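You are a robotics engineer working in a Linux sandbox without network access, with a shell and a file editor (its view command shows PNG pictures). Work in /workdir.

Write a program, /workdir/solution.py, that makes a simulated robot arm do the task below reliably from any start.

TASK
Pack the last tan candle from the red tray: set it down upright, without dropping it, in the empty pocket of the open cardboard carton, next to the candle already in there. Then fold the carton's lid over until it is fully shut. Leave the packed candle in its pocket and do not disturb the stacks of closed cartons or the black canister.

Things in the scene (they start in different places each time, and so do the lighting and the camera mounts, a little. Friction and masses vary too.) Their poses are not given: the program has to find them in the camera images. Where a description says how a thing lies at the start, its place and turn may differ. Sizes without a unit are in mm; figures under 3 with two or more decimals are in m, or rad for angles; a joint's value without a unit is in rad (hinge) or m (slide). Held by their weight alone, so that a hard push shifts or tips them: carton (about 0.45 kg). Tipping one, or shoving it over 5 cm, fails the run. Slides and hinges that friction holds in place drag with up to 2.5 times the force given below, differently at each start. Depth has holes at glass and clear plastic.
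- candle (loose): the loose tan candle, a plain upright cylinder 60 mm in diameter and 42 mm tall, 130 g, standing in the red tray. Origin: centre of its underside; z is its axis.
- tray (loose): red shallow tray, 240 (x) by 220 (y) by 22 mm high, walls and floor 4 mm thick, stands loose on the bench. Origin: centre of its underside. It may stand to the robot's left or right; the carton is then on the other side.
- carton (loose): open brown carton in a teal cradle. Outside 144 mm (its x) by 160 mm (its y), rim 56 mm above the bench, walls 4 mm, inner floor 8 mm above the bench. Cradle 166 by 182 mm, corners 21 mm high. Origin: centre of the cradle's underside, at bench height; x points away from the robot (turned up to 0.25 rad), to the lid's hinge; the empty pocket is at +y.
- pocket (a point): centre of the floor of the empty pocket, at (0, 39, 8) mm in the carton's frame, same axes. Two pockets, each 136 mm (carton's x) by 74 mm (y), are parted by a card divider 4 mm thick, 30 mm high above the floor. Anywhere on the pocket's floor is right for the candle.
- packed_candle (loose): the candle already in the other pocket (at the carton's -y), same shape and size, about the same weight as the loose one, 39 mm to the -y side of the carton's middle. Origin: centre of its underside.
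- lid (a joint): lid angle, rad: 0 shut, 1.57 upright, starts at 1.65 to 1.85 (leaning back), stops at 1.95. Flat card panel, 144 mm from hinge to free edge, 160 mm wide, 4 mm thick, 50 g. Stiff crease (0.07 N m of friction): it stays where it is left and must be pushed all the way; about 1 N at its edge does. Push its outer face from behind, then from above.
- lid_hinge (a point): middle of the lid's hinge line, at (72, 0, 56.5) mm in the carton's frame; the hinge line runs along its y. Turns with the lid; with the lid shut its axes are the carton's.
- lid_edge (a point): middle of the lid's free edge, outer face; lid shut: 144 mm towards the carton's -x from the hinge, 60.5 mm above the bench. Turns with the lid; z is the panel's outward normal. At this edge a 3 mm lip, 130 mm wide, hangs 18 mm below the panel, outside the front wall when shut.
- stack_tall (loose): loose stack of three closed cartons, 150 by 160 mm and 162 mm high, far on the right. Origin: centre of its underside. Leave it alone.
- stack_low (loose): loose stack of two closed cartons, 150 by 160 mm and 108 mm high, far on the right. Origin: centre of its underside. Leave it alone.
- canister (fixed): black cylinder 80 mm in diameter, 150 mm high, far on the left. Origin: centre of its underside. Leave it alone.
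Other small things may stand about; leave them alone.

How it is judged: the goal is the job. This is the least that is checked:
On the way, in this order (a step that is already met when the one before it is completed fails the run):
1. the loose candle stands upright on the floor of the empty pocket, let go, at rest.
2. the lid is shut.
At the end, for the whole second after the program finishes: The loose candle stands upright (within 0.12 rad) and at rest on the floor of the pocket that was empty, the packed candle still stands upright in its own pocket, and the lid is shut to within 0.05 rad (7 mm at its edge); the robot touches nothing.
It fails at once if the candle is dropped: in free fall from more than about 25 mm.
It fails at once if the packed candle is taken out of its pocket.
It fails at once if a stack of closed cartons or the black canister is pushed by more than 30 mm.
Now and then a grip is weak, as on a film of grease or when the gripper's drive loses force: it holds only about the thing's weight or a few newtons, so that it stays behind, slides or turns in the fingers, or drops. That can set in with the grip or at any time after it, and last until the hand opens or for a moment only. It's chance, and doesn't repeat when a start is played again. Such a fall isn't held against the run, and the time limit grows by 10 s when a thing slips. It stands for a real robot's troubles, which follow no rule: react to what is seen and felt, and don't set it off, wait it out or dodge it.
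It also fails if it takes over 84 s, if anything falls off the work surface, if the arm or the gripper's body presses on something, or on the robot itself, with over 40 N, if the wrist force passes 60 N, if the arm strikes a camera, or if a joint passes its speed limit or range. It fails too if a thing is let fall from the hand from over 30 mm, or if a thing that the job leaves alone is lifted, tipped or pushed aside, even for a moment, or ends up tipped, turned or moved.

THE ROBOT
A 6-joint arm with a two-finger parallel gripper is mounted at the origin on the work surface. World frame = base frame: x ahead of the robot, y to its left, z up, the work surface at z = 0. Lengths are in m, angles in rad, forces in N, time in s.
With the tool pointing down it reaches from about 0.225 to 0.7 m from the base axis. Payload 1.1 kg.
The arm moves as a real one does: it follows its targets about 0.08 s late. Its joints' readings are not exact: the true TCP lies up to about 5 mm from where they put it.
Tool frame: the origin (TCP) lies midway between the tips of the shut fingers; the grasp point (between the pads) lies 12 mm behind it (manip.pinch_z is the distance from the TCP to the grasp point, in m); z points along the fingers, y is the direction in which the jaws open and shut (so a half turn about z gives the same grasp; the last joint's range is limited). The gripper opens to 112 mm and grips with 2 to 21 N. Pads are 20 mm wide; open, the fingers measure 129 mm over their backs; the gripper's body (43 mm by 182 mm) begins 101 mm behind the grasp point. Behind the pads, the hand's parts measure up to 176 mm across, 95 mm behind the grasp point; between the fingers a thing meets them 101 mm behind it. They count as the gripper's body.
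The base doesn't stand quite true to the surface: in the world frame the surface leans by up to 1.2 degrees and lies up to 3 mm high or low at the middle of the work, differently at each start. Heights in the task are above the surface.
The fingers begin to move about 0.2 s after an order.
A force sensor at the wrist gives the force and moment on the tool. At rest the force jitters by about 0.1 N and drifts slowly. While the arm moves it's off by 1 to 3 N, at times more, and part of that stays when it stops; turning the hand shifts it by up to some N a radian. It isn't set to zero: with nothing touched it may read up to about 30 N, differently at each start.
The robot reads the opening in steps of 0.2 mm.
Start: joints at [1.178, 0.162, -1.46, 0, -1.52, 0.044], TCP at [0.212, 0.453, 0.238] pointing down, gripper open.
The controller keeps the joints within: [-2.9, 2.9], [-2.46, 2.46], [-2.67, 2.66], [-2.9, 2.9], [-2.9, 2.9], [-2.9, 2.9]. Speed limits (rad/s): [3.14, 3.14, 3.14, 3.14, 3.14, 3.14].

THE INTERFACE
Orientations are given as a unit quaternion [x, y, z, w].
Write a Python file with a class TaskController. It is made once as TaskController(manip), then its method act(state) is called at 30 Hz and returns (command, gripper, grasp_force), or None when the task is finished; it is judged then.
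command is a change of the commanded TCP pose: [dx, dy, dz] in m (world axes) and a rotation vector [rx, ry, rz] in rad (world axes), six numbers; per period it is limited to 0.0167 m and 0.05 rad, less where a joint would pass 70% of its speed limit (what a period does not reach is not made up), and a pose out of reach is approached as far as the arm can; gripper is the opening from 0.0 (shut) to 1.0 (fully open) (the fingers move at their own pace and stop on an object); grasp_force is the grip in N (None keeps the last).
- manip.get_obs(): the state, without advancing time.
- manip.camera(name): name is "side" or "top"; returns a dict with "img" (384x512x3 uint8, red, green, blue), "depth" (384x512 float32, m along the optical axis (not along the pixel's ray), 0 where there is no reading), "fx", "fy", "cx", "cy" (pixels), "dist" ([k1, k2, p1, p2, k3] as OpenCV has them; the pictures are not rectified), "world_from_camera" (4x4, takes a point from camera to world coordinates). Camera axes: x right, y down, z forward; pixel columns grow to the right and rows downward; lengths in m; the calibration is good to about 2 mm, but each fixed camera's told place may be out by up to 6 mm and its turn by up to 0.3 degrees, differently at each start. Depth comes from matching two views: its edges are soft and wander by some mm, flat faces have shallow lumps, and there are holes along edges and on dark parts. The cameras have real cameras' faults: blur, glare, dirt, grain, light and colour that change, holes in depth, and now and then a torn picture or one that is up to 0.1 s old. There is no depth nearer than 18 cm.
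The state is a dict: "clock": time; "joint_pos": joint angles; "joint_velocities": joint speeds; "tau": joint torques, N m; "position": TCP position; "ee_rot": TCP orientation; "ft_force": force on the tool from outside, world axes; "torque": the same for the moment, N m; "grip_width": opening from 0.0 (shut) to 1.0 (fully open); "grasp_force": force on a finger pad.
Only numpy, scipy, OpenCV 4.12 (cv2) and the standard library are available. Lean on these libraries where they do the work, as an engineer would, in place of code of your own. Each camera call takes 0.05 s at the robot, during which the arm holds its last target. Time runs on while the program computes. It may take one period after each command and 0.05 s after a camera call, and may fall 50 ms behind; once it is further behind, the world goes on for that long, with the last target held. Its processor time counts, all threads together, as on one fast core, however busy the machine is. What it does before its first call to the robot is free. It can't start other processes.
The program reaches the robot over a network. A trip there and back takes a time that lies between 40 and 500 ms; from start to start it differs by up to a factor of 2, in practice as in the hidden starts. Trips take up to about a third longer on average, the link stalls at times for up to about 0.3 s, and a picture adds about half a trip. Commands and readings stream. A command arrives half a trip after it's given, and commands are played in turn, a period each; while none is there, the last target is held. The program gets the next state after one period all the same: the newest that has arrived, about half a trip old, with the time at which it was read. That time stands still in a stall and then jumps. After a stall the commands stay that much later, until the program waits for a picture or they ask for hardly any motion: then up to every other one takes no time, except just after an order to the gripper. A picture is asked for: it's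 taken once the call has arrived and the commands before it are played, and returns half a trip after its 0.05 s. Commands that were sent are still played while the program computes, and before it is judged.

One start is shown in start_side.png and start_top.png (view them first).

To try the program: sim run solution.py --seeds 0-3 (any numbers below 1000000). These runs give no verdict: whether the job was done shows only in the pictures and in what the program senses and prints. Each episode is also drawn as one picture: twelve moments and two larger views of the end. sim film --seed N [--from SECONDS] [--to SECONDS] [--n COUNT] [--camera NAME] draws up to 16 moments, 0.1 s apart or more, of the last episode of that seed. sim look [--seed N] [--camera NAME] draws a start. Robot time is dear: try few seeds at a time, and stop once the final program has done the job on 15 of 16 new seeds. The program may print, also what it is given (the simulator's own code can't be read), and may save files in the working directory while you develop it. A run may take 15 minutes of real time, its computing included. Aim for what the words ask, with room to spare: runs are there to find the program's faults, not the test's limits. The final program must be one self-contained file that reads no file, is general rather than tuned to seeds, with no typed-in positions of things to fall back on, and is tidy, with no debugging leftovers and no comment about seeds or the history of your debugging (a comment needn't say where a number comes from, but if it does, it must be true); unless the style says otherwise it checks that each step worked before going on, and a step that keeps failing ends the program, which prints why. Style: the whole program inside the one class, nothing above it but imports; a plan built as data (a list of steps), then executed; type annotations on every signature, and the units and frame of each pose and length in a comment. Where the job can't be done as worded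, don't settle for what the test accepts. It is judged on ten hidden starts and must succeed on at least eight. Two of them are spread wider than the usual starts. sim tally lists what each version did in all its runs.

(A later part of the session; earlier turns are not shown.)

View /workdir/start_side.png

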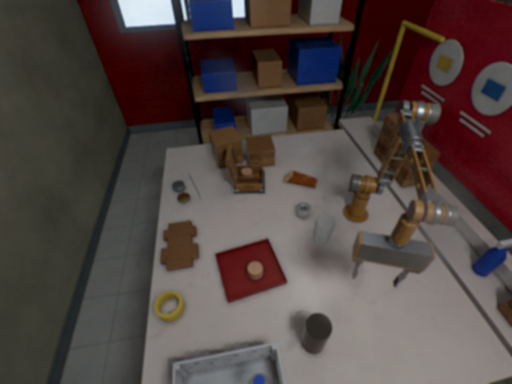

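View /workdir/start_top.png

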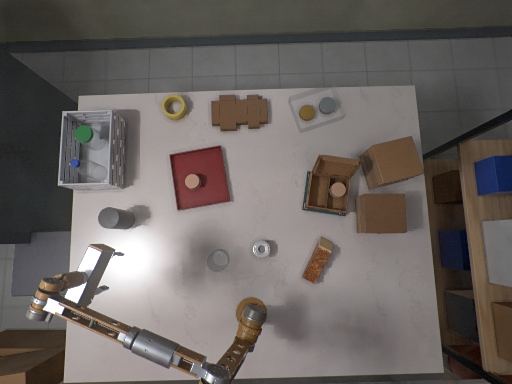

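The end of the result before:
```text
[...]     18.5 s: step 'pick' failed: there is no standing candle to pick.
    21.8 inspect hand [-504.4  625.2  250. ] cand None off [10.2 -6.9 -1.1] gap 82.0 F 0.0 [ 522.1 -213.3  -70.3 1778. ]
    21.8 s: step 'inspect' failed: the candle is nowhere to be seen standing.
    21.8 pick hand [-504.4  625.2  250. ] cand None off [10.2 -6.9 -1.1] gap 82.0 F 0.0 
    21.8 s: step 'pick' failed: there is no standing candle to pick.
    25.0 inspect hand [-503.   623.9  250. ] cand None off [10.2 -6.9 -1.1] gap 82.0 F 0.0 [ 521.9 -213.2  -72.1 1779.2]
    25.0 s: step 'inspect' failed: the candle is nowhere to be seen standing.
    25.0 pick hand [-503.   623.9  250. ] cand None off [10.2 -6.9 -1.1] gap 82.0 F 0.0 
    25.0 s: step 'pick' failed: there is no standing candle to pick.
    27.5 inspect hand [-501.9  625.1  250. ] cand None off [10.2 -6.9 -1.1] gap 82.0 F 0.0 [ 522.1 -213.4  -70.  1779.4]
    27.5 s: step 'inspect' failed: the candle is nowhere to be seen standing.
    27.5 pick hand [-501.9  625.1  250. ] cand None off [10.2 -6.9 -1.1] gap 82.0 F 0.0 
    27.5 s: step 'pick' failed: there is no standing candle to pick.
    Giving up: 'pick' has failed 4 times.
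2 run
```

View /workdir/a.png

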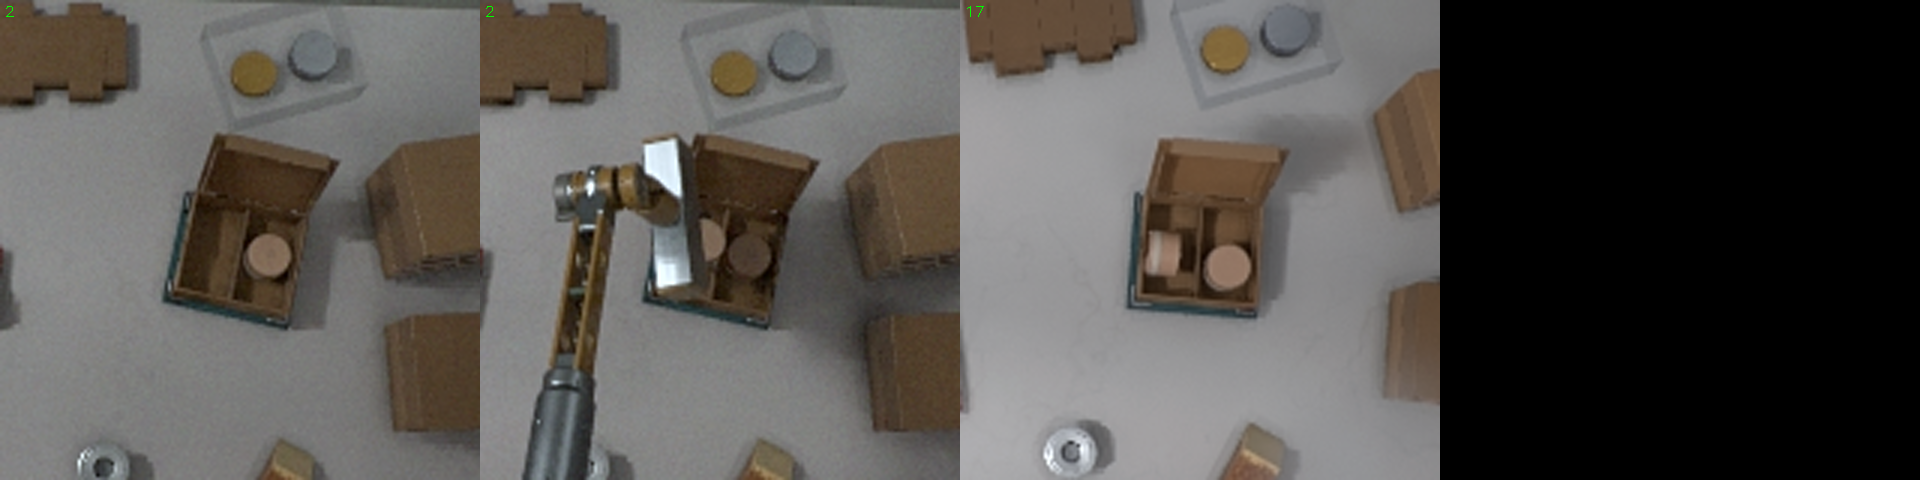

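```bash
cd /workdir; sed -n 1,470p solution.py; awk 'length>110{print FILENAME": "FNR": "length}' solution.py
```

```text
from collections.abc import Callable, Generator, Sequence
from typing import Any

import cv2
import numpy as np
from scipy import ndimage, optimize
from scipy.spatial import cKDTree
from scipy.spatial.transform import Rotation


class TaskController:
    """Packs the loose candle into the carton's empty pocket, then folds the lid shut.

    Units: m, rad, N and s throughout. Frames:
      world   the robot's base frame, in which it is read and commanded.
      bench   the world as the top camera sees it, levelled so that the bench is z = 0.
      carton  origin under the cradle's centre, x towards the hinge, z up.
      hand    the tool's axes, with the origin at the grasp point.
    A hand pose is [x, y, z, heading, lean, pitch]: the grasp point (m, bench frame), the
    direction of hand x (rad about bench z, from bench x), how far the hand's body leans that
    way (rad about the jaws' axis) and how far the jaws' axis is tipped (rad about hand x).
    A carton pose is [x, y, yaw, lid angle] (m and rad, bench frame).

    The candle is held with the hand leaning over the carton's +y wall. That keeps the wide
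    gripper body beside the open lid, and lets the camera see the candle in the fingers.
    A level push on the raised lid can drag the carton before the crease gives, so the lid is
    first turned past upright between the two fingers, and only then pushed from above.
    """

    PERIOD = 1 / 30                  # s

    CANDLE_RADIUS = 0.030            # m
    CANDLE_HEIGHT = 0.042            # m
    TRAY_FLOOR = 0.004               # m, bench z
    TRAY_RIM = 0.022                 # m, bench z
    CARTON_HALF = (0.072, 0.080)     # m, carton x and y
    CRADLE_HALF = (0.083, 0.091)     # m, carton x and y
    CARTON_RIM = 0.056               # m, carton z
    POCKET = (0.0, 0.039, 0.008)     # m, carton frame: centre of the empty pocket's floor
    DIVIDER_HEIGHT = 0.030           # m above the pocket's floor
    HINGE = (0.072, 0.0, 0.0565)     # m, carton frame
    LID_LENGTH = 0.144               # m, hinge to free edge
    LID_THICKNESS = 0.004            # m
    RIDGE_HEIGHT = 0.176             # m, bench z: above the stacks, below the top of a steep lid
    RIDGE = (0.140, -0.008)          # m from the hinge and out from the lid: middle of that top

    FULL_OPENING = 0.112             # m between the pads
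    FINGER_HALF_WIDTH = 0.010        # m, hand x
    FINGER_THICKNESS = 0.0085        # m, hand y
    FINGER_END = 0.016               # m, hand z
    FINGER_BOW = 0.0055              # m, hand y: behind the pads each finger bows out
    BODY_HALF = (0.0215, 0.091)      # m, hand x and y
    BODY_FRONT = -0.095              # m, hand z
    BODY_BACK = -0.1755              # m, hand z
    WRIST = -0.304                   # m, hand z
    SHOULDER = (0.0, 0.0, 0.197)     # m, world frame
    WRIST_REACH = (0.24, 0.80)       # m from the shoulder

    # Ways to hold the candle in the pocket with the fingers inside its walls and the body beside
    # the lid, best first: heading past the carton's +y, and lean (both rad).
    HOLDS = ((0.0, 0.70), (0.15, 0.55), (0.30, 0.40), (0.45, 0.25))
    GRASP_HEIGHT = 0.029             # m, grasp point above the candle's underside
    PICK_OPENING = 0.082             # m between the pads
    RELEASE_OPENING = 0.072          # m between the pads
    GRIP_FORCE = 21.0                # N
    PLACE_X = -0.010                 # m, carton x at which the candle is set down
    CARRY_HEIGHT = 0.086             # m, bench z of the carried candle's underside
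    TRAVEL_HEIGHT = 0.25             # m, bench z of the grasp point: clears everything
    FORK_ENTRY_OPENING = 0.084       # m between the pads while they pass the lid's edge
    FORK_DEPTH = 0.058               # m, lid's edge behind the grasp point
    FORK_SLACK = 0.002               # m from the inner fingertip to the lid while it turns
    LID_TIPPED = 1.18                # rad, lid angle from which it is pushed from above

    def __init__(self, manip: Any) -> None:
        self.manip = manip
        self.state: dict[str, Any] = {}
        self.trip = 0.1                                  # s, network round trip
        self.opening = self.FULL_OPENING                 # m, as ordered
        self.twist, self.lean = self.HOLDS[0]            # rad, the hold in use
        self.way_round = 1                               # sign of hand y along carton x, at the lid
        self.pose = np.zeros(6)                          # hand pose, as ordered
        self.sent_position = np.zeros(3)                 # m, world frame: TCP as ordered
        self.sent_rotation = Rotation.identity()         # world from tool, as ordered
        self.level = Rotation.identity()                 # world from bench
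        self.bench_origin = np.zeros(3)                  # m, world frame
        self.hand_offset = np.zeros(3)                   # m, world frame: read less seen
        self.camera: dict[str, Any] = {}                 # calibration of the top camera
        self.image = np.zeros((0, 0, 3), np.float32)     # last picture, white-balanced RGB
        self.cloud = np.zeros((0, 0, 3), np.float32)     # m, bench frame, by pixel; NaN in holes
        self.background = np.zeros((0, 0), np.float32)   # m, bench z by pixel, less the candle
        self.obstacles = np.zeros((0, 3))                # m, bench frame
        self.tray = np.zeros((4, 2), np.float32)         # m, bench frame: corners of the rim
        self.carton = np.zeros(4)                        # carton pose
        self.candle: np.ndarray | None = None            # m, bench frame: centre of its top
        self.axis = np.array([0.0, 0.0, 1.0])            # unit vector, bench frame: the candle's
        self.aim = self.POCKET[1]                        # m, carton y for the held candle's top

        # Each step returns None once it has checked that it worked, or else the reason
        # why not; the plan then goes on at "on_failure", until the step has used its tries.
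        self.plan: list[dict[str, Any]] = [
            {"name": "survey", "do": self._survey, "on_failure": "survey", "tries": 4},
            {"name": "register", "do": self._register, "on_failure": "register", "tries": 3},
            {"name": "pick", "do": self._pick, "on_failure": "inspect", "tries": 4},
            {"name": "carry", "do": self._carry, "on_failure": "check hold", "tries": 4},
            {"name": "check hold", "do": self._check_hold, "on_failure": "inspect", "tries": 4},
            {"name": "align", "do": self._align, "on_failure": "check hold", "tries": 4},
            {"name": "lower", "do": self._lower, "on_failure": "check hold", "tries": 4},
            {"name": "release", "do": self._release, "on_failure": "release", "tries": 3},
            {"name": "inspect", "do": self._inspect, "on_failure": "pick", "tries": 5},
            {"name": "tip lid", "do": self._tip_lid, "on_failure": "check tipped", "tries": 4},
            {"name": "check tipped", "do": self._check_tipped, "on_failure": "tip lid", "tries": 3},
            {"name": "shut lid", "do": self._shut_lid, "on_failure": "check shut", "tries": 4},
            {"name": "check shut", "do": self._check_shut, "on_failure": "tip lid", "tries": 3},
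        ]
        self.commands = self._execute()

    def act(self, state: dict[str, Any]) -> tuple[np.ndarray, float, float] | None:
        self.state = state
        command = next(self.commands, None)
        if command is None:
            return None
        return command, self.opening / self.FULL_OPENING, self.GRIP_FORCE

    def _execute(self) -> Generator[np.ndarray, None, None]:
        """Runs the plan, yielding one TCP command (m and rad, world axes) per period."""
        names = [step["name"] for step in self.plan]
        failures = dict.fromkeys(names, 0)
        index = 0
        while index < len(self.plan):
            step = self.plan[index]
            reason = yield from step["do"]()
            if reason is None:
                index += 1
                continue
            failures[step["name"]] += 1
            print(f"{self.state['clock']:.1f} s: step '{step['name']}' failed: {reason}.")
            if failures[step["name"]] >= step["tries"]:
                print(f"Giving up: '{step['name']}' has failed {step['tries']} times.")
                return
            index = names.index(step["on_failure"])
        print("Done: the candle is packed and the lid is shut.")

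    # ------------------------------------------------------------------ steps

    def _survey(self) -> Generator[np.ndarray, None, str | None]:
        """Finds the bench, the tray, the candle, the carton and whatever is in the way."""
        yield np.zeros(6)
        self._look()
        self._adopt_reading()
        if not self._find_tray():
            return "no red tray in sight"
        self.candle = self._find_candle(self._tray_mask())
        if self.candle is None:
            return "no candle in the tray"
        self.candle[2] = self.TRAY_FLOOR + self.CANDLE_HEIGHT
        if not self._find_carton():
            return "no open carton with a candle in it in sight"
        self._map_surroundings()
        # At a carton turned well to the left, the last joint needs the hand the other way round.
        self.way_round = 1 if self.carton[2] - np.arctan2(self.carton[1], self.carton[0]) < 0.45 else -1
        return None

    def _register(self) -> Generator[np.ndarray, None, str | None]:
        """Shows the hand to the camera, to learn by how much the two disagree."""
        self.opening = self.PICK_OPENING
        towards = self.candle[:2] / np.linalg.norm(self.candle[:2])
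        for place in (0.5 * towards, (0.42, 0.0)):  # m, bench x and y
            yield from self._travel(np.r_[place, self.TRAVEL_HEIGHT, np.pi / 2, self.HOLDS[0][1], 0])
            self._look()
            if self._measure_hand_offset():
                return None
        return "the camera cannot make out the gripper's body"

    def _pick(self) -> Generator[np.ndarray, None, str | None]:
        """Comes down around the candle and grips it."""
        self.opening = self.PICK_OPENING
        if self.candle is None:
            return "there is no standing candle to pick"
        self.twist, self.lean = self._choose_hold()
        self.aim = self.POCKET[1]
        grasp = self._choose_grasp()
        if grasp is None:
            return "there is no room for the hand around the candle"
        above = self._at_height(grasp, grasp[2] + 0.05)
        yield from self._travel(above)
        self._look()
        if self._measure_hand_offset():
            yield from self._follow([above], speed=0.05)
        if (yield from self._feel_down(grasp[2], speed=0.05, limit=6.0)):
            return "the fingers met something on the way down"
        yield from self._set_jaws(0.0)
        gap, force = self._gap(), self.state["grasp_force"]
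        if abs(gap - 2 * self.CANDLE_RADIUS) > 0.005 or force < 0.75 * self.GRIP_FORCE:
            yield from self._set_jaws(self.PICK_OPENING)
            return f"no firm grip on the candle ({1000 * gap:.0f} mm, {force:.1f} N)"
        return None

    def _carry(self) -> Generator[np.ndarray, None, str | None]:
        """Lifts the candle and takes it, as low as is safe, to above the empty pocket."""
        route, _ = self._choose_route(self.pose, self._obstacle_tree())
        yield from self._follow(route, speed=0.18, stop=self._hand_empty)
        yield from self._arrive()
        return "the candle slipped on the way" if self._hand_empty() else None

    def _check_hold(self) -> Generator[np.ndarray, None, str | None]:
        """Goes on to set the candle down only if it is still between the fingers."""
        yield np.zeros(6)
        return "the hand is empty" if self._hand_empty() else None

    def _align(self) -> Generator[np.ndarray, None, str | None]:
        """Moves the held candle until the camera sees it over the middle of the pocket."""
        target = np.array([self.PLACE_X, self.aim, 0.0])  # m, carton frame
        for tolerance in (0.0015, 0.002, 0.0025, 0.003):  # m, carton y; twice that in x
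            self._look()
            if self._hand_empty():
                return "the candle slipped above the pocket"
            self._measure_hand_offset()
            self.candle = self._held_candle()
            x, y, _ = self._to_carton(self.candle) - target
            if abs(x) < 2 * tolerance and abs(y) < tolerance:
                return None
            shift = (self._from_carton(target) - self.candle)[:2]  # m, bench x and y
            yield from self._follow([self.pose + np.r_[shift, np.zeros(4)]], speed=0.05)
            yield from self._settle()
        return "the candle will not line up with the pocket"

    def _lower(self) -> Generator[np.ndarray, None, str | None]:
        """Lowers the candle until the wrist feels the pocket's floor."""
        hover = self.pose
        # m, bench z of the grasp point once the candle stands on the floor
        floor = hover[2] - (self.candle[2] - self.CANDLE_HEIGHT - self.POCKET[2])
        if not (yield from self._feel_down(floor + 0.006, speed=0.045, limit=6.0)):
            yield from self._feel_down(floor - 0.012, speed=0.010, limit=2.5)
        # In a weak grip the floor slides the candle up unfelt; it is down all the same.
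        short = self.pose[2] - floor  # m
        if short < 0.013:
            return None
        # Where it stopped tells whether it met the divider or the higher outer wall.
        self.aim += 0.004 if abs(short - self.DIVIDER_HEIGHT) < 0.009 else -0.004
        yield from self._follow([hover], speed=0.08)
        yield from self._settle()
        return f"the candle slipped or met something {1000 * short:.0f} mm above the pocket's floor"

    def _release(self) -> Generator[np.ndarray, None, str | None]:
        """Opens the fingers as far as the pocket allows."""
        yield from self._set_jaws(self.RELEASE_OPENING)
        return None if self._gap() > self.RELEASE_OPENING - 0.004 else "the fingers did not open"

    def _inspect(self) -> Generator[np.ndarray, None, str | None]:
        """Withdraws the hand, finds the candle and checks that both stand in their pockets."""
        released = self.opening == self.RELEASE_OPENING
        places = [self.carton[:2]] if released else [self.carton[:2], *self.tray]
        yield from self._stand_aside(places)
        for _ in range(3):
            self._look()
            carton_found = self._find_carton()
            self.candle = self._find_candle(self.cloud[..., 2] > self.background + 0.015)
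            if carton_found and self.candle is not None:
                break
        if not carton_found:
            return "the open carton with its packed candle is no longer in sight"
        if self.candle is None:
            return "the candle is nowhere to be seen standing"
        self.axis = self._candle_axis()
        x, y, top = self._to_carton(self.candle) - self.POCKET  # m from the pocket's centre
        if abs(x) > 0.045 or abs(y) > 0.012 or abs(top - self.CANDLE_HEIGHT) > 0.007:
            return "the candle is not on the pocket's floor"
        return None

    def _tip_lid(self) -> Generator[np.ndarray, None, str | None]:
        """Turns the lid past upright with a finger on either side of it.

        The outer finger pushes the edge. Should the carton start to slide, the lid meets the
        inner fingertip, and the two bend the crease as a couple.
        """
        lid = self.carton[3]
        if self._lid_tipped():
            return None
        self.opening = self.FORK_ENTRY_OPENING
        # rad from the lid to the fingers; they point further outwards to reach a distant lid.
        skew = np.interp(np.linalg.norm(self.carton[:2]), [0.61, 0.70], [0.33, 0.52])
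        gap = self._fork_gap(skew)
        outer = gap / 2 + self.FINGER_BOW  # m from the grasp point to the outer finger
        turn = [self._fork_pose(angle, skew, outer) for angle in np.linspace(lid, self.LID_TIPPED, 8)]
        astride = self._fork_pose(lid, max(skew, lid - 1.32), 0.026)
        yield from self._travel(self._backed_off(astride))
        blocked = yield from self._follow([astride, turn[0]], 0.09, self._watch(9.0))
        if not blocked:
            yield from self._set_jaws(gap)
            blocked = yield from self._follow(turn, 0.035, self._watch(12.0))
            yield from self._set_jaws(self.FORK_ENTRY_OPENING)
        yield from self._follow([self._backed_off(self.pose)], speed=0.15)
        return "the fingers met resistance at the lid" if blocked else None

    def _check_tipped(self) -> Generator[np.ndarray, None, str | None]:
        """Withdraws the hand and checks that the lid leans well over the carton."""
        if not (yield from self._view_lid()):
            return "the lid is not in sight"
        return None if self._lid_tipped() else f"the lid still stands at {self.carton[3]:.2f} rad"

    def _shut_lid(self) -> Generator[np.ndarray, None, str | None]:
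        """Pushes the lid down with the shut fingertips until the wrist feels it on the rim."""
        self.opening = 0.0
        lid = max(self.carton[3], 0.1)
        yield from self._travel(self._push_pose(lid, standoff=0.020))
        sweep = [self._push_pose(angle) for angle in np.linspace(lid, 0.1, 12)]
        if (yield from self._follow(sweep, 0.08, self._watch(10.0))):
            return "the lid is blocked"
        yield from self._settle()
        past_shut = self._push_pose(0.0)[2] - 0.010  # m, bench z
        if not (yield from self._feel_down(past_shut, speed=0.012, limit=4.0)):
            return "the lid did not come down on the rim"
        return None

    def _check_shut(self) -> Generator[np.ndarray, None, str | None]:
        """Withdraws the hand and checks that the lid lies shut."""
        if not (yield from self._view_lid()):
            return "the lid is not in sight"
        return None if self.carton[3] < 0.035 else f"the lid is open by {self.carton[3]:.2f} rad"

    def _view_lid(self) -> Generator[np.ndarray, None, bool]:
        """Stands aside and renews the carton's pose; False if its lid cannot be measured."""
        yield from self._stand_aside([self.carton[:2]])
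        self._look()
        return self._track_carton()

    def _lid_tipped(self) -> bool:
        return self.carton[3] < self.LID_TIPPED + 0.15

    # --------------------------------------------------------------- planning

    def _choose_hold(self) -> tuple[float, float]:
        """The first of HOLDS that is in reach and clears the things beside the carton."""
        tree, rooms = cKDTree(self.obstacles), []
        point = self._from_carton([self.PLACE_X, self.POCKET[1], self.GRASP_HEIGHT])  # m, bench frame
        for twist, lean in self.HOLDS:
            down = np.r_[point, self.carton[2] + np.pi / 2 + twist, lean, 0]
            descent = [self._at_height(down, self.TRAVEL_HEIGHT), down]
            room = min(0.015, self._clearance(descent, self._body_points(), tree))  # m
            # A candle that has fallen askew adds its own tilt to the lean at the pick.
            usable = self._can_lift_at(down) and lean + np.arccos(self.axis[2]) < 1.0
            rooms.append(room if usable else -lean)
        return self.HOLDS[np.argmax(rooms)]

    def _choose_grasp(self) -> np.ndarray | None:
        """The hand pose for gripping the candle that has room and needs the least turning."""
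        tree = self._obstacle_tree()
        point = self.candle - (self.CANDLE_HEIGHT - self.GRASP_HEIGHT) * self.axis  # m, bench frame
        # Leaning back towards the base is left out: it lines the hand up with the forearm.
        headings = np.arctan2(point[1], point[0]) + np.linspace(-2.2, 2.2, 23)
        best, best_room = None, 0.3
        for heading in headings[np.argsort(abs(headings - self._place_heading()))]:
            tilt = np.arctan2(self.axis[:2] @ [np.cos(heading), np.sin(heading)], self.axis[2])  # rad
            grasp = np.r_[point, heading, self.lean + tilt, 0]
            if not self._can_lift_at(grasp):
                continue
            descent = [self._at_height(grasp, self.TRAVEL_HEIGHT), grasp]
            # Room as a share of what is wanted: 8 mm at the fingers, 25 mm at the body.
            room = self._clearance(descent, self._finger_points(), tree) / 0.008
            if room > best_room:
                room = min(room, self._clearance(descent, self._body_points(), tree) / 0.025)
            if room > best_room:
                room = min(room, self._choose_route(grasp, tree)[1])
            if room >= 1:
                return grasp
            if room > best_room:
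                best, best_room = grasp, room
        return best

    def _choose_route(self, grasp: np.ndarray, tree: cKDTree) -> tuple[list[np.ndarray], float]:
        """Hand poses from the grasp to above the pocket, and their share of the room wanted."""
        turn = [self._place_heading(), self.lean, 0]
        low = self.CARRY_HEIGHT + self.GRASP_HEIGHT  # m, bench z of the grasp point
        hover = np.r_[self._from_carton([self.PLACE_X, self.POCKET[1], low]), turn]
        side = self._to_carton(grasp[:3])[1]  # m, carton y
        # Coming from -y, the body has to pass in front of the lid: m, carton x.
        lane = self.PLACE_X if side > 0 else -0.055
        entry = self._from_carton([lane, np.clip(side, self.POCKET[1] + 0.01, 0.14), 0.0])[:2]
        corner = self._from_carton([lane, side, 0.0])[:2]
        midway = (corner + entry) / 2
        detours = [[], [(corner, turn)], [(corner, grasp[3:]), (corner, turn)],
                   [(midway, grasp[3:])]]
        best, best_room = [], -np.inf
        for height in (max(low, grasp[2] + 0.03), 0.16, self.TRAVEL_HEIGHT):
            for detour in detours:
                route = [self._at_height(grasp, height)]
                route += [np.r_[place, height, angles] for place, angles in [*detour, (entry, turn)]]
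                room = min(self._clearance(route, self._body_points(), tree) / 0.020,
                           self._clearance(route, self._candle_points(), tree) / 0.015)
                if room >= 1:
                    return [*route, self._at_height(hover, height), hover], room
                if room > best_room:
                    best, best_room = [*route, self._at_height(hover, height), hover], room
        return best, best_room

    def _place_heading(self) -> float:
        """Heading (rad, bench frame) of the hand as it sets the candle down."""
        return self.carton[2] + np.pi / 2 + self.twist

    def _can_lift_at(self, pose: np.ndarray) -> bool:
        """Whether the arm reaches the carrying height straight above the hand pose, with 10 mm to spare."""
        wrist = self._wrist(self._at_height(pose, self.CARRY_HEIGHT + self.GRASP_HEIGHT)[None])
        return np.linalg.norm(wrist) < self.WRIST_REACH[1] - 0.01

    def _lid_pose(self, point: np.ndarray, pitch: float, across: float, along: float) -> np.ndarray:
        """Hand pose for work on the lid: jaws along carton x, fingers `pitch` (rad) towards +x.

        `point` (m, carton frame) lies `across` (m) from the grasp point towards the outer
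        finger and `along` (m) towards the fingertips.
        """
        way = self.way_round
        turn = [self.carton[2] + way * np.pi / 2, 0, -way * pitch]
        return np.r_[self._from_carton(point) - self._orientation(turn).apply([0, way * across, along]), turn]

    def _fork_pose(self, angle: float, skew: float, across: float) -> np.ndarray:
        """Hand pose astride the lid at `angle` (rad), tipped `skew` (rad) further than the lid.

        The lid's free edge lies `across` (m) from the hand's middle towards the outer finger.
        """
        edge = self._lid_point(angle, self.LID_LENGTH, 0.0, self.LID_THICKNESS)  # m, carton frame
        return self._lid_pose(edge, np.pi / 2 - angle + skew, across, -self.FORK_DEPTH)

    def _fork_gap(self, skew: float) -> float:
        """Opening (m) at which the inner fingertip just clears a lid that lies at `skew` (rad)."""
        span = (self.FORK_DEPTH + self.FINGER_END) * np.sin(skew) + self.LID_THICKNESS + self.FORK_SLACK
        return span / np.cos(skew) - self.FINGER_BOW

    def _backed_off(self, pose: np.ndarray) -> np.ndarray:
        """The hand pose `pose` drawn back along the fingers until they are clear of the lid."""
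        back = [0, 0, -(self.FORK_DEPTH + self.FINGER_END + 0.02)]  # m, hand frame
        return np.r_[pose[:3] + self._orientation(pose[3:]).apply(back), pose[3:]]

    def _push_pose(self, angle: float, standoff: float = 0.0) -> np.ndarray:
        """Hand pose with the fingertips `standoff` (m) off the outside of the lid at `angle` (rad)."""
        # m from the hinge. Sliding towards it, the tips' friction holds the carton back.
        radius = np.interp(angle, [0.0, 0.7, self.LID_TIPPED], [0.112, 0.116, 0.132])
        contact = self._lid_point(angle, radius, 0.0, self.LID_THICKNESS + standoff)  # m, carton frame
        return self._lid_pose(contact, 0.1, -self.FINGER_THICKNESS, self.FINGER_END)

    def _clearance(self, route: list[np.ndarray], points: np.ndarray, tree: cKDTree) -> float:
        """Least distance (m) to an obstacle of `points` (m, hand frame); 0 if too near the base."""
        poses = self._resample(route, step=0.012, turn_step=0.08)
        turns = self._orientation(poses[:, 3:])
        if np.linalg.norm(self._wrist(poses), axis=1).min() < self.WRIST_REACH[0]:
            return 0.0
        swept = points @ turns.as_matrix().transpose(0, 2, 1) + poses[:, None, :3]
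        return min(0.03, tree.query(swept.reshape(-1, 3), distance_upper_bound=0.03)[0].min())

    def _obstacle_tree(self) -> cKDTree:
        """Points (m, bench frame) on the surroundings, the tray's rim, the carton and its lid."""
        (hx, hy), rim, lid = self.CARTON_HALF, self.CARTON_RIM, self.carton[3]
        outlines = [[[hx, hy, rim], [-hx, hy, rim], [-hx, -hy, rim], [hx, -hy, rim]]]
        for radius in np.linspace(0.016, self.LID_LENGTH, 9):
            outlines.append([self._lid_point(lid, radius, y) for y in (-hy, hy)])
        outlines.append([self._lid_point(lid, self.LID_LENGTH, y, -0.018) for y in (-0.065, 0.065)])
        outlines = [self._from_carton(outline) for outline in outlines]
        outlines.append(np.c_[self.tray, np.full(4, self.TRAY_RIM)])
        edges = [np.linspace(o, np.roll(o, 1, axis=0), 60).reshape(-1, 3) for o in outlines]
        return cKDTree(np.vstack([self.obstacles, *edges]))

    def _body_points(self) -> np.ndarray:
        """Points (m, hand frame) that fill the gripper's body and the tube behind it."""
        hx, hy = self.BODY_HALF
        return np.vstack([
            self._lattice([-hx, -hy, self.BODY_BACK], [hx, hy, self.BODY_FRONT], (3, 13, 6)),
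            self._lattice([-0.025, -0.025, self.WRIST], [0.025, 0.025, self.BODY_BACK], (3, 3, 6))])

    def _finger_points(self) -> np.ndarray:
        """Points (m, hand frame) on the ends of the fingers, opened for the pick."""
        pad, half = self.PICK_OPENING / 2, self.FINGER_HALF_WIDTH
```

```bash
cd /workdir; cat ed0.py - > ed6.py <<'E'
rep('''        if not carton_found:
            return "the open carton with its packed candle is no longer in sight"
''','')
rep('''        self.axis = self._candle_axis()
''','''        self.axis = self._candle_axis()
        if not carton_found:
            return "the open carton with its packed candle is no longer in sight"
''')
rep("abs(top - self.CANDLE_HEIGHT) > 0.007","top > self.CANDLE_HEIGHT + 0.006")
rep("# m from the pocket's centre","# m from the pocket's centre, carton axes")
rep("# m, bench frame: centre of its top","# m, bench frame: centre of the loose candle's top")
rep("# unit vector, bench frame: the candle's","# unit vector, bench frame: the loose candle's axis")
open('solution.py','w').write(s)
E
python3 ed6.py; sed -n '470,$p' solution.py; python3 - <<'E'
import ast
t=ast.parse(open('/workdir/solution.py').read());print([type(n).__name__ for n in t.body])
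s=open('/workdir/solution.py').read()
for n in ast.walk(t):
    if isinstance(n,ast.FunctionDef):
        if n.returns is None or any(a.annotation is None and a.arg!='self' for a in n.args.args): print('unannotated',n.name)
        if s.count(n.name)<2: print('unused',n.name)
for n in t.body[-1].body:
    if isinstance(n,ast.Assign) and s.count(n.targets[0].id)<2: print('unused',n.targets[0].id)
E
```

```bash
cd /workdir; sim run solution.py --seeds 1000-1007
```

```text
        pad, half = self.PICK_OPENING / 2, self.FINGER_HALF_WIDTH
        finger = self._lattice([-half, pad, -0.03],
                               [half, pad + self.FINGER_THICKNESS, self.FINGER_END], (5, 3, 9))
        return np.vstack([finger, finger * [1, -1, 1]])

    def _candle_points(self) -> np.ndarray:
        """Points (m, hand frame) on the lower edge of the held candle."""
        edge = Rotation.from_rotvec(np.outer(np.arange(16) * np.pi / 8, [0, 0, 1])).apply(
            [self.CANDLE_RADIUS, 0, -self.GRASP_HEIGHT])
        return self._orientation([0, self.lean, 0]).inv().apply(edge)

    # ----------------------------------------------------------------- motion

    def _travel(self, goal: np.ndarray) -> Generator[np.ndarray, None, None]:
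        """Takes the empty hand up, over everything and down to the hand pose `goal`."""
        height = self.TRAVEL_HEIGHT
        yield from self._follow(
            [self._at_height(self.pose, height), self._at_height(goal, height), goal], speed=0.25)
        yield from self._arrive()

    def _stand_aside(self, places: list[np.ndarray]) -> Generator[np.ndarray, None, None]:
        """Swings the arm left, out of the camera's view of `places` (m, bench x and y)."""
        bearing = max(np.arctan2(y, x) for x, y in places) + 0.55  # rad about bench z
        radius = 0.45                                              # m from the base axis
        heading = np.clip(self.pose[3], bearing - 1.0, bearing + 2.0)
        lean = self.lean / 2 if heading > bearing else 0.0
        yield from self._travel(np.array(
            [radius * np.cos(bearing), radius * np.sin(bearing), self.TRAVEL_HEIGHT, heading, lean, 0]))

    def _follow(self, route: list[np.ndarray], speed: float,
                stop: Callable[[], bool] | None = None) -> Generator[np.ndarray, None, bool]:
        """Moves smoothly through hand poses at `speed` (m/s); True if `stop` cut it short."""
        poses = self._resample([self.pose, *route], speed * self.PERIOD, 0.9 * self.PERIOD)
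        window = np.hanning(15)
        poses = ndimage.convolve1d(np.pad(poses, ((5, 6), (0, 0)), mode="edge"),
                                   window / window.sum(), axis=0, mode="nearest")
        clocks = [-2.0, -1.0]
        for pose in poses:
            # A watched move does not go on blind while the link is stalled.
            while stop is not None and self.state["clock"] == clocks[-2]:
                yield np.zeros(6)
            if stop is not None and stop():
                return True
            clocks.append(self.state["clock"])
            yield self._command(pose)
        return False

    def _feel_down(self, height: float, speed: float,
                   limit: float) -> Generator[np.ndarray, None, bool]:
        """Descends at `speed` (m/s) to `height` (m, bench z) and comes to rest.

        Stops early and returns True if it meets a lasting force of `limit` (N) or loses its load.
        """
        met, still_met = self._watch(limit), self._watch(limit / 2)
        for _ in range(3):
            if not (yield from self._follow([self._at_height(self.pose, height)], speed, met)):
                yield from self._settle()
                return met()
            # The orders ran ahead of the arm: take them back to where the force was felt.
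            for z in np.linspace(self.pose[2], self._read_pose()[2], 4)[1:]:
                yield self._command(self._at_height(self.pose, z))
            yield from self._settle()
            if still_met():
                break
        return True

    def _settle(self) -> Generator[np.ndarray, None, None]:
        """Holds still until the readings show the arm at rest after its last command."""
        played = self.state["clock"] + self.trip + 0.2  # s
        while self.state["clock"] < played or (
                self.state["clock"] < played + 1.0 and abs(self.state["joint_velocities"]).max() > 0.02):
            yield np.zeros(6)

    def _arrive(self) -> Generator[np.ndarray, None, None]:
        """Settles, and makes up whatever the arm fell short of the ordered pose."""
        yield from self._settle()
        goal = self.pose
        error = self._read_pose() - goal
        if np.linalg.norm(error[:3]) > 0.002 or abs(error[3:]).max() > 0.015:
            self._adopt_reading()
            yield from self._follow([goal], speed=0.08)
            yield from self._settle()

    def _set_jaws(self, opening: float) -> Generator[np.ndarray, None, None]:
        """Orders an opening (m) and waits until the fingers have stopped."""
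        self.opening = opening
        earliest = self.state["clock"] + self.trip + 0.5  # s
        gap, since = self._gap(), self.state["clock"]
        while self.state["clock"] < min(max(earliest, since + 0.2), earliest + 1.5):
            yield np.zeros(6)
            if abs(self._gap() - gap) > 0.0005:
                gap, since = self._gap(), self.state["clock"]

    def _command(self, pose: np.ndarray) -> np.ndarray:
        """The TCP command (m and rad, world axes) that takes the ordered hand pose to `pose`."""
        rotation = self.level * self._orientation(pose[3:])
        position = (self.level.apply(pose[:3]) + self.bench_origin + self.hand_offset
                    + rotation.apply([0, 0, self.manip.pinch_z]))
        command = np.r_[position - self.sent_position, (rotation * self.sent_rotation.inv()).as_rotvec()]
        self.pose, self.sent_position, self.sent_rotation = pose, position, rotation
        return command

    def _read_pose(self) -> np.ndarray:
        """The hand pose according to the robot's readings."""
        rotation = Rotation.from_quat(self.state["ee_rot"])
        point = self.state["position"] - rotation.apply([0, 0, self.manip.pinch_z])  # m, world
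        turn = (self.level.inv() * rotation * Rotation.from_rotvec([np.pi, 0, 0])).as_euler("ZYX")
        turn = np.unwrap([self.pose[3:], turn], axis=0)[1]
        return np.r_[self.level.inv().apply(point - self.bench_origin - self.hand_offset), turn]

    def _adopt_reading(self) -> None:
        """Counts further commands from where the resting arm is read to be."""
        self.pose = self._read_pose()
        self.sent_position = np.array(self.state["position"])
        self.sent_rotation = Rotation.from_quat(self.state["ee_rot"])

    def _watch(self, limit: float) -> Callable[[], bool]:
        """A test of whether, since now, the wrist force changed by `limit` (N) or the candle fell."""
        rest = np.array(self.state["ft_force"])
        loaded = self.opening == 0.0 and not self._hand_empty()

        def tripped() -> bool:
            pushed = np.linalg.norm(self.state["ft_force"] - rest) > limit
            return pushed or (loaded and self._hand_empty())

        return tripped

    def _gap(self) -> float:
        """Distance between the pads (m)."""
        return self.state["grip_width"] * self.FULL_OPENING

    def _hand_empty(self) -> bool:
        """Whether the fingers have shut further than a candle between them would allow."""
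        return self._gap() < 0.9 * self.CANDLE_HEIGHT

    # ------------------------------------------------------------- perception

    def _look(self) -> None:
        """Renews the picture and the point cloud with the median of three top frames."""
        frames, clocks = [], []
        for _ in range(3):
            frames.append(self.manip.camera("top"))
            self.state = self.manip.get_obs()
            clocks.append(self.state["clock"])
        self.trip = float(np.clip(np.diff(clocks).min() - 0.05, 0.05, 0.7))
        image = self._median_of_three(*(frame["img"] for frame in frames)).astype(np.float32)
        depth = self._median_of_three(*(frame["depth"] for frame in frames))
        depth = np.where(depth > 0, depth, np.nan)[..., None]  # m along the optical axis
        if not self.camera:
            self._calibrate(frames[0], depth)
        self.cloud = self.camera["rays"] * depth + self.camera["place"]
        grey = np.median(image[::4, ::4][abs(self.cloud[::4, ::4, 2]) < 0.004], axis=0)
        self.image = image * (grey.mean() / grey)

    def _calibrate(self, frame: dict[str, Any], depth: np.ndarray) -> None:
        """Fits the bench's plane to `depth` (m) and expresses the camera in the bench frame."""
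        matrix = np.array([[frame["fx"], 0, frame["cx"]], [0, frame["fy"], frame["cy"]], [0, 0, 1]])
        distortion = np.asarray(frame["dist"], float)
        rows, columns = depth.shape[:2]
        pixels = np.dstack(np.meshgrid(np.arange(columns), np.arange(rows))).astype(np.float32)
        rays = cv2.undistortPoints(pixels.reshape(-1, 1, 2), matrix, distortion).reshape(-1, 2)
        mount = np.asarray(frame["world_from_camera"])
        rays = np.c_[rays, np.ones(len(rays))] @ mount[:3, :3].T
        points = (rays * depth.reshape(-1, 1) + mount[:3, 3])[::3]  # m, world frame
        points = points[(points[:, 0] > 0.1) & (np.hypot(points[:, 0], points[:, 1]) < 0.75)]
        terms, plane = np.c_[points[:, :2], np.ones(len(points))], np.zeros(3)
        for band in (0.03, 0.012, 0.006, 0.004, 0.004):  # m either side of the plane
            near = abs(points[:, 2] - terms @ plane) < band
            plane = np.linalg.lstsq(terms[near], points[near, 2], rcond=None)[0]
        self.level = Rotation.from_rotvec([plane[1], -plane[0], 0.0])
        self.bench_origin = np.array([0.0, 0.0, plane[2]])
        to_bench = self.level.inv()
        self.camera = {
            "matrix": matrix,
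            "distortion": distortion,
            "axes": to_bench.as_matrix() @ mount[:3, :3],  # bench from camera
            "place": to_bench.apply(mount[:3, 3] - self.bench_origin).astype(np.float32),  # m, bench
            "rays": to_bench.apply(rays).reshape(rows, columns, 3).astype(np.float32),
        }

    def _sample(self, picture: np.ndarray, points: np.ndarray) -> np.ndarray:
        """Values of `picture` where a 2-D array of `points` (m, bench frame) shows in it."""
        seen = (points.reshape(-1, 3) - self.camera["place"]) @ self.camera["axes"]
        pixels = cv2.projectPoints(seen, np.zeros(3), np.zeros(3),
                                   self.camera["matrix"], self.camera["distortion"])[0]
        pixels = pixels.reshape(*points.shape[:2], 2).astype(np.float32)
        return cv2.remap(picture, pixels, None, cv2.INTER_CUBIC)

    def _points_at(self, mask: np.ndarray, height: float) -> np.ndarray:
        """Points (m, bench frame) where the masked pixels' rays cross `height` (m, bench z)."""
        rays, place = self.camera["rays"][mask], self.camera["place"]
        return place + rays * (height - place[2]) / rays[:, 2:]

    def _within(self, centre: Sequence[float], radius: float) -> np.ndarray:
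        """Mask of the pixels within `radius` (m) of the vertical through `centre` (m, bench)."""
        return np.hypot(self.cloud[..., 0] - centre[0], self.cloud[..., 1] - centre[1]) < radius

    def _find_tray(self) -> bool:
        """Sets the tray's outline from the largest low, red patch."""
        red, green, blue = cv2.split(cv2.blur(self.image, (3, 3)))
        is_red = (red > 1.15 * green + 4) & (green - blue < 0.3 * (red - green))
        low = abs(self.cloud[..., 2] - 0.01) < 0.02
        patches = self._blobs(is_red & low & self._within((0, 0), 0.85), width=3, least=800)
        if not patches:
            return False
        outline = self._points_at(patches[0], 0.75 * self.TRAY_RIM)[:, :2]
        centre, size, turn = cv2.minAreaRect(outline.astype(np.float32))
        sides = (0.236, 0.216) if size[0] > size[1] else (0.216, 0.236)  # m, mid-wall to mid-wall
        self.tray = cv2.boxPoints((centre, sides, turn))
        return True

    def _tray_mask(self) -> np.ndarray:
        """Mask of the pixels inside the tray's outline."""
        sides = np.diff(self.tray[:3], axis=0)  # m, bench frame
        shares = (self.cloud[..., :2] - self.tray.mean(axis=0)) @ np.linalg.inv(sides)
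        return abs(shares).max(axis=2) < 0.5

    def _find_candle(self, region: np.ndarray) -> np.ndarray | None:
        """Centre of the top (m, bench frame) of a candle standing in the masked `region`."""
        height = self.cloud[..., 2]
        best, best_score = None, 0.75
        for blob in self._blobs(region & (height > 0.03) & (height < 0.11), width=7, least=50):
            top, score = self._fit_candle_top(np.median(self.cloud[blob], axis=0))
            if score > best_score:
                best, best_score = top, score
        return best

    def _candle_axis(self) -> np.ndarray:
        """The loose candle's axis (bench frame): vertical, unless its top clearly slopes."""
        points = self.cloud[self._within(self.candle, 0.022)] - self.candle  # m, bench axes
        points = points[abs(points[:, 2]) < 0.02]
        slope = np.linalg.lstsq(np.c_[points[:, :2], np.ones(len(points))], points[:, 2], rcond=None)[0][:2]
        axis = np.r_[-slope if np.linalg.norm(slope) > 0.27 else np.zeros(2), 1.0]
        return axis / np.linalg.norm(axis)

    def _held_candle(self) -> np.ndarray:
        """Centre of the held candle's top (m, bench frame): as seen, else as it was gripped."""
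        gripped = self._read_pose()[:3] + [0, 0, self.CANDLE_HEIGHT - self.GRASP_HEIGHT]
        seen, score = self._fit_candle_top(gripped)
        return seen if score > 0 else gripped

    def _fit_candle_top(self, guess: np.ndarray) -> tuple[np.ndarray, float]:
        """Refines the centre of a candle's top (m, bench frame) by its round outline.

        Also returns a score up to 1 for how round the outline is; 0 if there is no candle.
        """
        heights = self.cloud[self._within(guess, 0.018), 2]
        heights = heights[abs(heights - guess[2]) < 0.025]
        if len(heights) < 15:
            return guess, 0.0
        centre = np.r_[guess[:2], np.median(heights)]
        span = 0.048  # m either way of the guess, sampled at 1 mm
        grid = self._lattice([-span, -span, 0], [span, span, 0], (97, 97, 1)).reshape(97, 97, 3)
        patch = cv2.GaussianBlur(self._sample(self.image, centre + grid), (0, 0), 1.2)
        along_x, along_y = np.gradient(patch, axis=(0, 1))
        # Edge directions as doubled angles, so that light-on-dark and dark-on-light count alike.
        edges = ((along_x + 1j * along_y) ** 2).sum(axis=2)
        edges /= (abs(edges) + np.median(abs(edges)) + 1e-6) ** 0.7
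        spokes = grid[14:-14, 14:-14, 0] + 1j * grid[14:-14, 14:-14, 1]
        band = np.exp(-((abs(spokes) - self.CANDLE_RADIUS + 0.0005) / 0.0015) ** 2)
        ring = band * np.exp(2j * np.angle(spokes))
        match = cv2.matchTemplate(np.dstack([edges.real, edges.imag]).astype(np.float32),
                                  np.dstack([ring.real, ring.imag]).astype(np.float32), cv2.TM_CCORR)
        i, j = np.unravel_index(match.argmax(), match.shape)
        size = len(band)
        score = match[i, j] / ((abs(edges[i:i + size, j:j + size]) * band).sum() + 1e-9)
        return centre + grid[i + size // 2, j + size // 2], (score if score > 0.5 else 0.0)

    def _find_carton(self) -> bool:
        """Sets the carton's pose: roughly from the top of its raised lid, then from its outline."""
        raised = (self.cloud[..., 2] > self.RIDGE_HEIGHT) & self._within((0, 0), 0.9) & ~self._arm_mask()
        for blob in self._blobs(raised, width=1, least=40):
            ridge = self.cloud[blob, :2]  # m, bench frame
            middle = ridge.mean(axis=0)
            along = np.linalg.svd(ridge - middle, full_matrices=False)[2][0]
            if abs(along[1]) < 0.75 or abs(np.ptp(ridge @ along) - 2 * self.CARTON_HALF[1]) > 0.05:
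                continue
            yaw = np.arctan(-along[0] / along[1])
            guesses = [self._carton_under(middle, yaw, lid) for lid in (1.67, 1.83)]
            carton = self._fit_carton_outline(guesses, middle)
            if self._find_packed_candle(carton) is not None:
                self.carton = carton
                return True
        return False

    def _track_carton(self) -> bool:
        """Renews the pose of a carton that may have slid a little, with its lid at any angle."""
        guesses = [np.r_[self._from_carton([slide, 0, 0])[:2], self.carton[2:]]
                   for slide in (0.0, -0.015, -0.03)]  # m, carton x
        carton = self._fit_carton_outline(guesses, None)
        points = self._to_carton(self.cloud[self._within(carton, 0.16)], carton) - self.HINGE
        x, y, z = points.T  # m from the hinge, carton axes
        radius = np.hypot(x, z)
        ridge = (abs(y) < 0.06) & (radius < 0.16) & (z > self.RIDGE_HEIGHT - self.HINGE[2])
        panel = (abs(y) < 0.06) & (radius > 0.08) & (radius < 0.13) & (z > -0.004)
        if ridge.sum() >= 30:  # A steep lid is seen edge-on: only its top shows well.
            carton[3] = np.arctan2(z[ridge], -x[ridge]).mean() - self.RIDGE[1] / self.RIDGE[0]
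        elif panel.sum() >= 30:
            carton[3] = np.median((np.arctan2(z, -x) - self.LID_THICKNESS / radius)[panel])
        else:
            return False
        self.carton = carton
        return True

    def _carton_under(self, ridge: np.ndarray, yaw: float, lid: float) -> np.ndarray:
        """The carton pose with `yaw` and `lid` (rad) whose lid tops out at `ridge` (m, bench x, y)."""
        top = self._lid_point(lid, self.RIDGE[0], 0.0, self.RIDGE[1])  # m, carton frame
        return np.r_[ridge - top[0] * np.array([np.cos(yaw), np.sin(yaw)]), yaw, lid]

    def _fit_carton_outline(self, guesses: list[np.ndarray], ridge: np.ndarray | None) -> np.ndarray:
        """The carton pose near `guesses` whose outline best parts brown and dark from the bench.

        `ridge` (m, bench x and y) is where depth puts the top of the open lid; without it,
        the lid is left out of the fit.
        """
        red, green, blue = cv2.split(self.image)
        bench = np.percentile(blue[self._within(guesses[0], 0.22)], 70)
        cues = np.dstack([(red - blue) / (red + green + blue + 20), -0.3 * blue / bench])

        def misfit(carton: np.ndarray, picture: np.ndarray, reach: float) -> float:
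            """How much stronger the cues are `reach` (m) outside the outline than inside."""
            lines, weights = self._carton_outline(carton, with_lid=ridge is not None)
            starts, runs = lines[:, 0], lines[:, 1] - lines[:, 0]
            outward = np.cross(runs, self.camera["place"] - starts)
            outward *= reach / np.linalg.norm(outward, axis=1, keepdims=True)
            points = starts + np.linspace(0.1, 0.9, 16)[:, None, None] * runs
            values = self._sample(picture, np.vstack([points + outward, points - outward]))
            outside, inside = np.split(values, 2)
            stray = 0.0 if ridge is None else carton[0] - self._carton_under(ridge, *carton[2:])[0]  # m
            return float(((outside - inside) * weights).mean()) + (stray / 0.08) ** 2

        fits = []
        for carton in guesses:
            for blur, reach, step in ((1.5, 0.006, 0.005), (0.7, 0.003, 0.002)):  # pixels, m, m
                simplex = carton + np.eye(5, 4) * [step, step, 10 * step, -7 * step]  # m and rad
                fit = optimize.minimize(
                    misfit, carton, (cv2.GaussianBlur(cues, (0, 0), blur), reach), method="Nelder-Mead",
                    options={"initial_simplex": simplex, "xatol": np.inf, "fatol": 1e-5, "maxfev": 150})
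                carton = fit.x
            fits.append(fit)
        return fits[np.argmin([fit.fun for fit in fits])].x

    def _carton_outline(self, carton: np.ndarray, with_lid: bool) -> tuple[np.ndarray, np.ndarray]:
        """The outline's lines (m, bench frame, anticlockwise) and their [brown, dark] weights."""
        (hx, hy), (cx, cy), plate = self.CARTON_HALF, self.CRADLE_HALF, 0.004  # m, carton frame
        eye = self._to_carton(self.camera["place"], carton)
        facing = (eye[0] < -hx, eye[1] > hy, eye[1] < -hy)
        # A wall that faces the camera shows down to the cradle; the others end at the rim.
        front, left, right = (plate if seen else self.CARTON_RIM for seen in facing)
        hinge_l, edge_l, edge_r, hinge_r = (
            self._lid_point(carton[3], radius, y, self.LID_THICKNESS)
            for radius, y in ((0, hy), (self.LID_LENGTH, hy), (self.LID_LENGTH, -hy), (0, -hy)))
        outline = [
            ([hx, hy, left], [-hx, hy, left], [1, 0]),
            ([-hx, hy, front], [-hx, -hy, front], [1, 0]),
            ([-hx, -hy, right], [hx, -hy, right], [1, 0]),
            (hinge_r, edge_r, [with_lid, with_lid]),
            (edge_r, edge_l, [with_lid, with_lid]),
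            (edge_l, hinge_l, [with_lid, with_lid]),
            ([cx, cy, 0], [-cx, cy, 0], [0, facing[1]]),
            ([-cx, cy, 0], [-cx, -cy, 0], [0, 1]),
            ([-cx, -cy, 0], [cx, -cy, 0], [0, facing[2]]),
        ]
        return (self._from_carton([line[:2] for line in outline], carton),
                np.array([line[2] for line in outline], float))

    def _find_packed_candle(self, carton: np.ndarray) -> np.ndarray | None:
        """Top centre (m, bench frame) of a candle standing in the -y pocket of `carton`."""
        region = self._within(carton, 0.11)
        x, y, z = self._to_carton(self.cloud[region], carton).T
        region[region] = (abs(x) < 0.064) & (abs(y + self.POCKET[1]) < 0.032) & (z < self.CARTON_RIM)
        return self._find_candle(region)

    def _measure_hand_offset(self) -> bool:
        """Corrects the hand's offset by where the leaning gripper body is seen."""
        pose = self._read_pose()
        turn = self.level.inv() * Rotation.from_quat(self.state["ee_rot"])
        points = turn.inv().apply(self.cloud[self._within(pose, 0.22)] - pose[:3])  # m, hand frame
        (hx, hy), shift = self.BODY_HALF, np.zeros(3)
        for band in (0.025, 0.012, 0.007, 0.006):  # m either side of a face
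            x, y, z = (points - shift).T
            side = (abs(x + hx) < band) & (abs(z - self.BODY_BACK - 0.036) < 0.02) & (abs(y) < hy + 0.025)
            back = (abs(z - self.BODY_BACK) < band) & (abs(x) < 0.011) & (abs(abs(y) - 0.058) < 0.02)
            if side.sum() < 130 or back.sum() < 15:
                return False
            ends = np.percentile(y[side], [3, 97])
            shift += [np.median(x[side]) + hx, ends.mean(), np.median(z[back]) - self.BODY_BACK]
        if abs(np.ptp(ends) - 0.94 * 2 * hy) > 0.015:
            return False
        self.hand_offset = self.hand_offset - (self.level * turn).apply(shift)
        self._adopt_reading()
        return True

    def _arm_mask(self) -> np.ndarray:
        """Mask of the pixels on and around the raised arm, which is taller than all else."""
        return cv2.dilate((self.cloud[..., 2] > 0.222).astype(np.uint8), np.ones((13, 13))) > 0

    def _map_surroundings(self) -> None:
        """Notes what stands on the bench besides the loose candle."""
        height = self.cloud[..., 2]
        candle = self._within(self.candle, self.CANDLE_RADIUS + 0.015)
        self.background = np.where(candle | self._arm_mask(), 0.0, np.nan_to_num(height))
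        standing = (height > 0.025) & self._within((0, 0), 0.95) & ~candle & ~self._arm_mask()
        points = self.cloud[standing]
        x, y, _ = self._to_carton(points).T
        self.obstacles = points[(abs(x - 0.035) > 0.12) | (abs(y) > 0.1)]

    # --------------------------------------------------------------- geometry

    def _from_carton(self, points: Any, carton: np.ndarray | None = None) -> np.ndarray:
        """Takes points (m) from the carton frame, or that of `carton`, to the bench frame."""
        x, y, yaw, _ = self.carton if carton is None else carton
        return np.asarray(points) @ Rotation.from_rotvec([0, 0, yaw]).as_matrix().T + [x, y, 0]

    def _to_carton(self, points: np.ndarray, carton: np.ndarray | None = None) -> np.ndarray:
        """Takes points (m) from the bench frame to the carton frame, or that of `carton`."""
        x, y, yaw, _ = self.carton if carton is None else carton
        return (points - [x, y, 0]) @ Rotation.from_rotvec([0, 0, yaw]).as_matrix()

    def _lid_point(self, angle: float, radius: float, y: float, out: float = 0.0) -> np.ndarray:
        """Point (m, carton frame) `radius` from the hinge and `out` from the lid's inner face."""
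        cos, sin = np.cos(angle), np.sin(angle)
        return np.add(self.HINGE, [out * sin - radius * cos, y, radius * sin + out * cos])

    @staticmethod
    def _orientation(turn: Any) -> Rotation:
        """Bench-from-hand rotation for [heading, lean, pitch] (rad), or for rows of them."""
        return Rotation.from_euler("ZYX", turn) * Rotation.from_rotvec([np.pi, 0, 0])

    @staticmethod
    def _at_height(pose: np.ndarray, height: float) -> np.ndarray:
        """The hand pose `pose` with its grasp point at `height` (m, bench z)."""
        return np.r_[pose[:2], height, pose[3:]]

    def _wrist(self, poses: np.ndarray) -> np.ndarray:
        """Centre of the wrist (m from the shoulder, bench axes) for rows of hand poses."""
        return poses[:, :3] + self._orientation(poses[:, 3:]).apply([0, 0, self.WRIST]) - self.SHOULDER

    def _resample(self, route: list[np.ndarray], step: float, turn_step: float) -> np.ndarray:
        """Hand poses along `route`, at most `step` (m) and `turn_step` (rad) apart.

        The wrist moves no further between two of them than such a turn alone would take it.
        Poses beyond the arm's reach are drawn in towards the base, at their own height.
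        """
        legs, wrist_legs = np.diff(route, axis=0), np.diff(self._wrist(np.array(route)), axis=0)
        counts = np.linalg.norm([legs[:, :3] / step, legs[:, 3:] / turn_step,
                                 wrist_legs / (turn_step * self.WRIST)], axis=2).max(axis=0)
        poses = np.vstack([route[0], *(np.linspace(start, end, int(count) + 2)[1:]
                                       for start, end, count in zip(route, route[1:], counts))])
        wrist = self._wrist(poses)
        share = np.sqrt(self.WRIST_REACH[1] ** 2 - wrist[:, 2] ** 2) / np.hypot(wrist[:, 0], wrist[:, 1])
        poses[:, :2] -= wrist[:, :2] * np.maximum(0.0, 1 - share)[:, None]
        return poses

    @staticmethod
    def _lattice(low: Sequence[float], high: Sequence[float], counts: Sequence[int]) -> np.ndarray:
        """Evenly spaced points that fill the box from `low` to `high` (m, any one frame)."""
        axes = [np.linspace(*axis) for axis in zip(low, high, counts)]
        return np.stack(np.meshgrid(*axes, indexing="ij"), axis=-1).reshape(-1, 3)

    @staticmethod
    def _median_of_three(a: np.ndarray, b: np.ndarray, c: np.ndarray) -> np.ndarray:
        return np.clip(c, np.minimum(a, b), np.maximum(a, b))

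    @staticmethod
    def _blobs(mask: np.ndarray, width: int, least: int) -> list[np.ndarray]:
        """Masks of the patches at least `width` pixels wide and `least` in area, largest first."""
        solid = cv2.morphologyEx(mask.astype(np.uint8), cv2.MORPH_CLOSE, np.ones((3, 3)))
        solid = cv2.morphologyEx(solid, cv2.MORPH_OPEN,
                                 cv2.getStructuringElement(cv2.MORPH_ELLIPSE, (width, width)))
        labels = cv2.connectedComponents(solid)[1] * mask
        areas = np.bincount(labels.ravel())[1:]
        return [labels == i + 1 for i in np.argsort(-areas) if areas[i] >= least]
['ImportFrom', 'ImportFrom', 'Import', 'Import', 'ImportFrom', 'ImportFrom', 'ImportFrom', 'ClassDef']
unused __init__
```

```text
seed 1000: ran (45.68 s, 0.37 s of it while the program computed)
  peaks (forces smoothed over 0.04 s; joint_speed as a share of its limit): {'wrist_N': 5.92, 'joint_speed': 0.3}
  printed:
    Done: the candle is packed and the lid is shut.
seed 1001: ran (46.05 s, 0.44 s of it while the program computed)
  peaks (forces smoothed over 0.04 s; joint_speed as a share of its limit): {'wrist_N': 5.83, 'joint_speed': 0.28}
  printed:
    Done: the candle is packed and the lid is shut.
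seed 1002: ran (44.47 s, 0.43 s of it while the program computed)
  peaks (forces smoothed over 0.04 s; joint_speed as a share of its limit): {'wrist_N': 6.93, 'joint_speed': 0.31}
  printed:
    Done: the candle is packed and the lid is shut.
seed 1003: ran (47.33 s, 0.49 s of it while the program computed)
  peaks (forces smoothed over 0.04 s; joint_speed as a share of its limit): {'wrist_N': 6.45, 'joint_speed': 0.42}
  printed:
    Done: the candle is packed and the lid is shut.
seed 1004: ran (48.3 s, 0.47 s of it while the program computed)
  peaks (forces smoothed over 0.04 s; joint_speed as a share of its limit): {'wrist_N': 6.49, 'joint_speed': 0.27}
  printed:
    Done: the candle is packed and the lid is shut.
seed 1005: ran (50.38 s, 0.48 s of it while the program computed)
  peaks (forces smoothed over 0.04 s; joint_speed as a share of its limit): {'wrist_N': 6.01, 'joint_speed': 0.28}
  printed:
    Done: the candle is packed and the lid is shut.
seed 1006: ran (48.18 s, 0.47 s of it while the program computed)
  peaks (forces smoothed over 0.04 s; joint_speed as a share of its limit): {'wrist_N': 7.56, 'joint_speed': 0.29}
  printed:
    Done: the candle is packed and the lid is shut.
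seed 1007: ran (45.31 s, 0.38 s of it while the program computed)
  peaks (forces smoothed over 0.04 s; joint_speed as a share of its limit): {'wrist_N': 6.0, 'joint_speed': 0.3}
  printed:
    Done: the candle is packed and the lid is shut.
seed 1000 drawn, picture: /workdir/pics/film_56_1000.png
seed 1001 drawn, picture: /workdir/pics/film_56_1001.png
seed 1002 drawn, picture: /workdir/pics/film_56_1002.png
seed 1003 drawn, picture: /workdir/pics/film_56_1003.png
seed 1004 drawn, picture: /workdir/pics/film_56_1004.png
seed 1005 drawn, picture: /workdir/pics/film_56_1005.png
seed 1006 drawn, picture: /workdir/pics/film_56_1006.png
seed 1007 drawn, picture: /workdir/pics/film_56_1007.png
8 run
```

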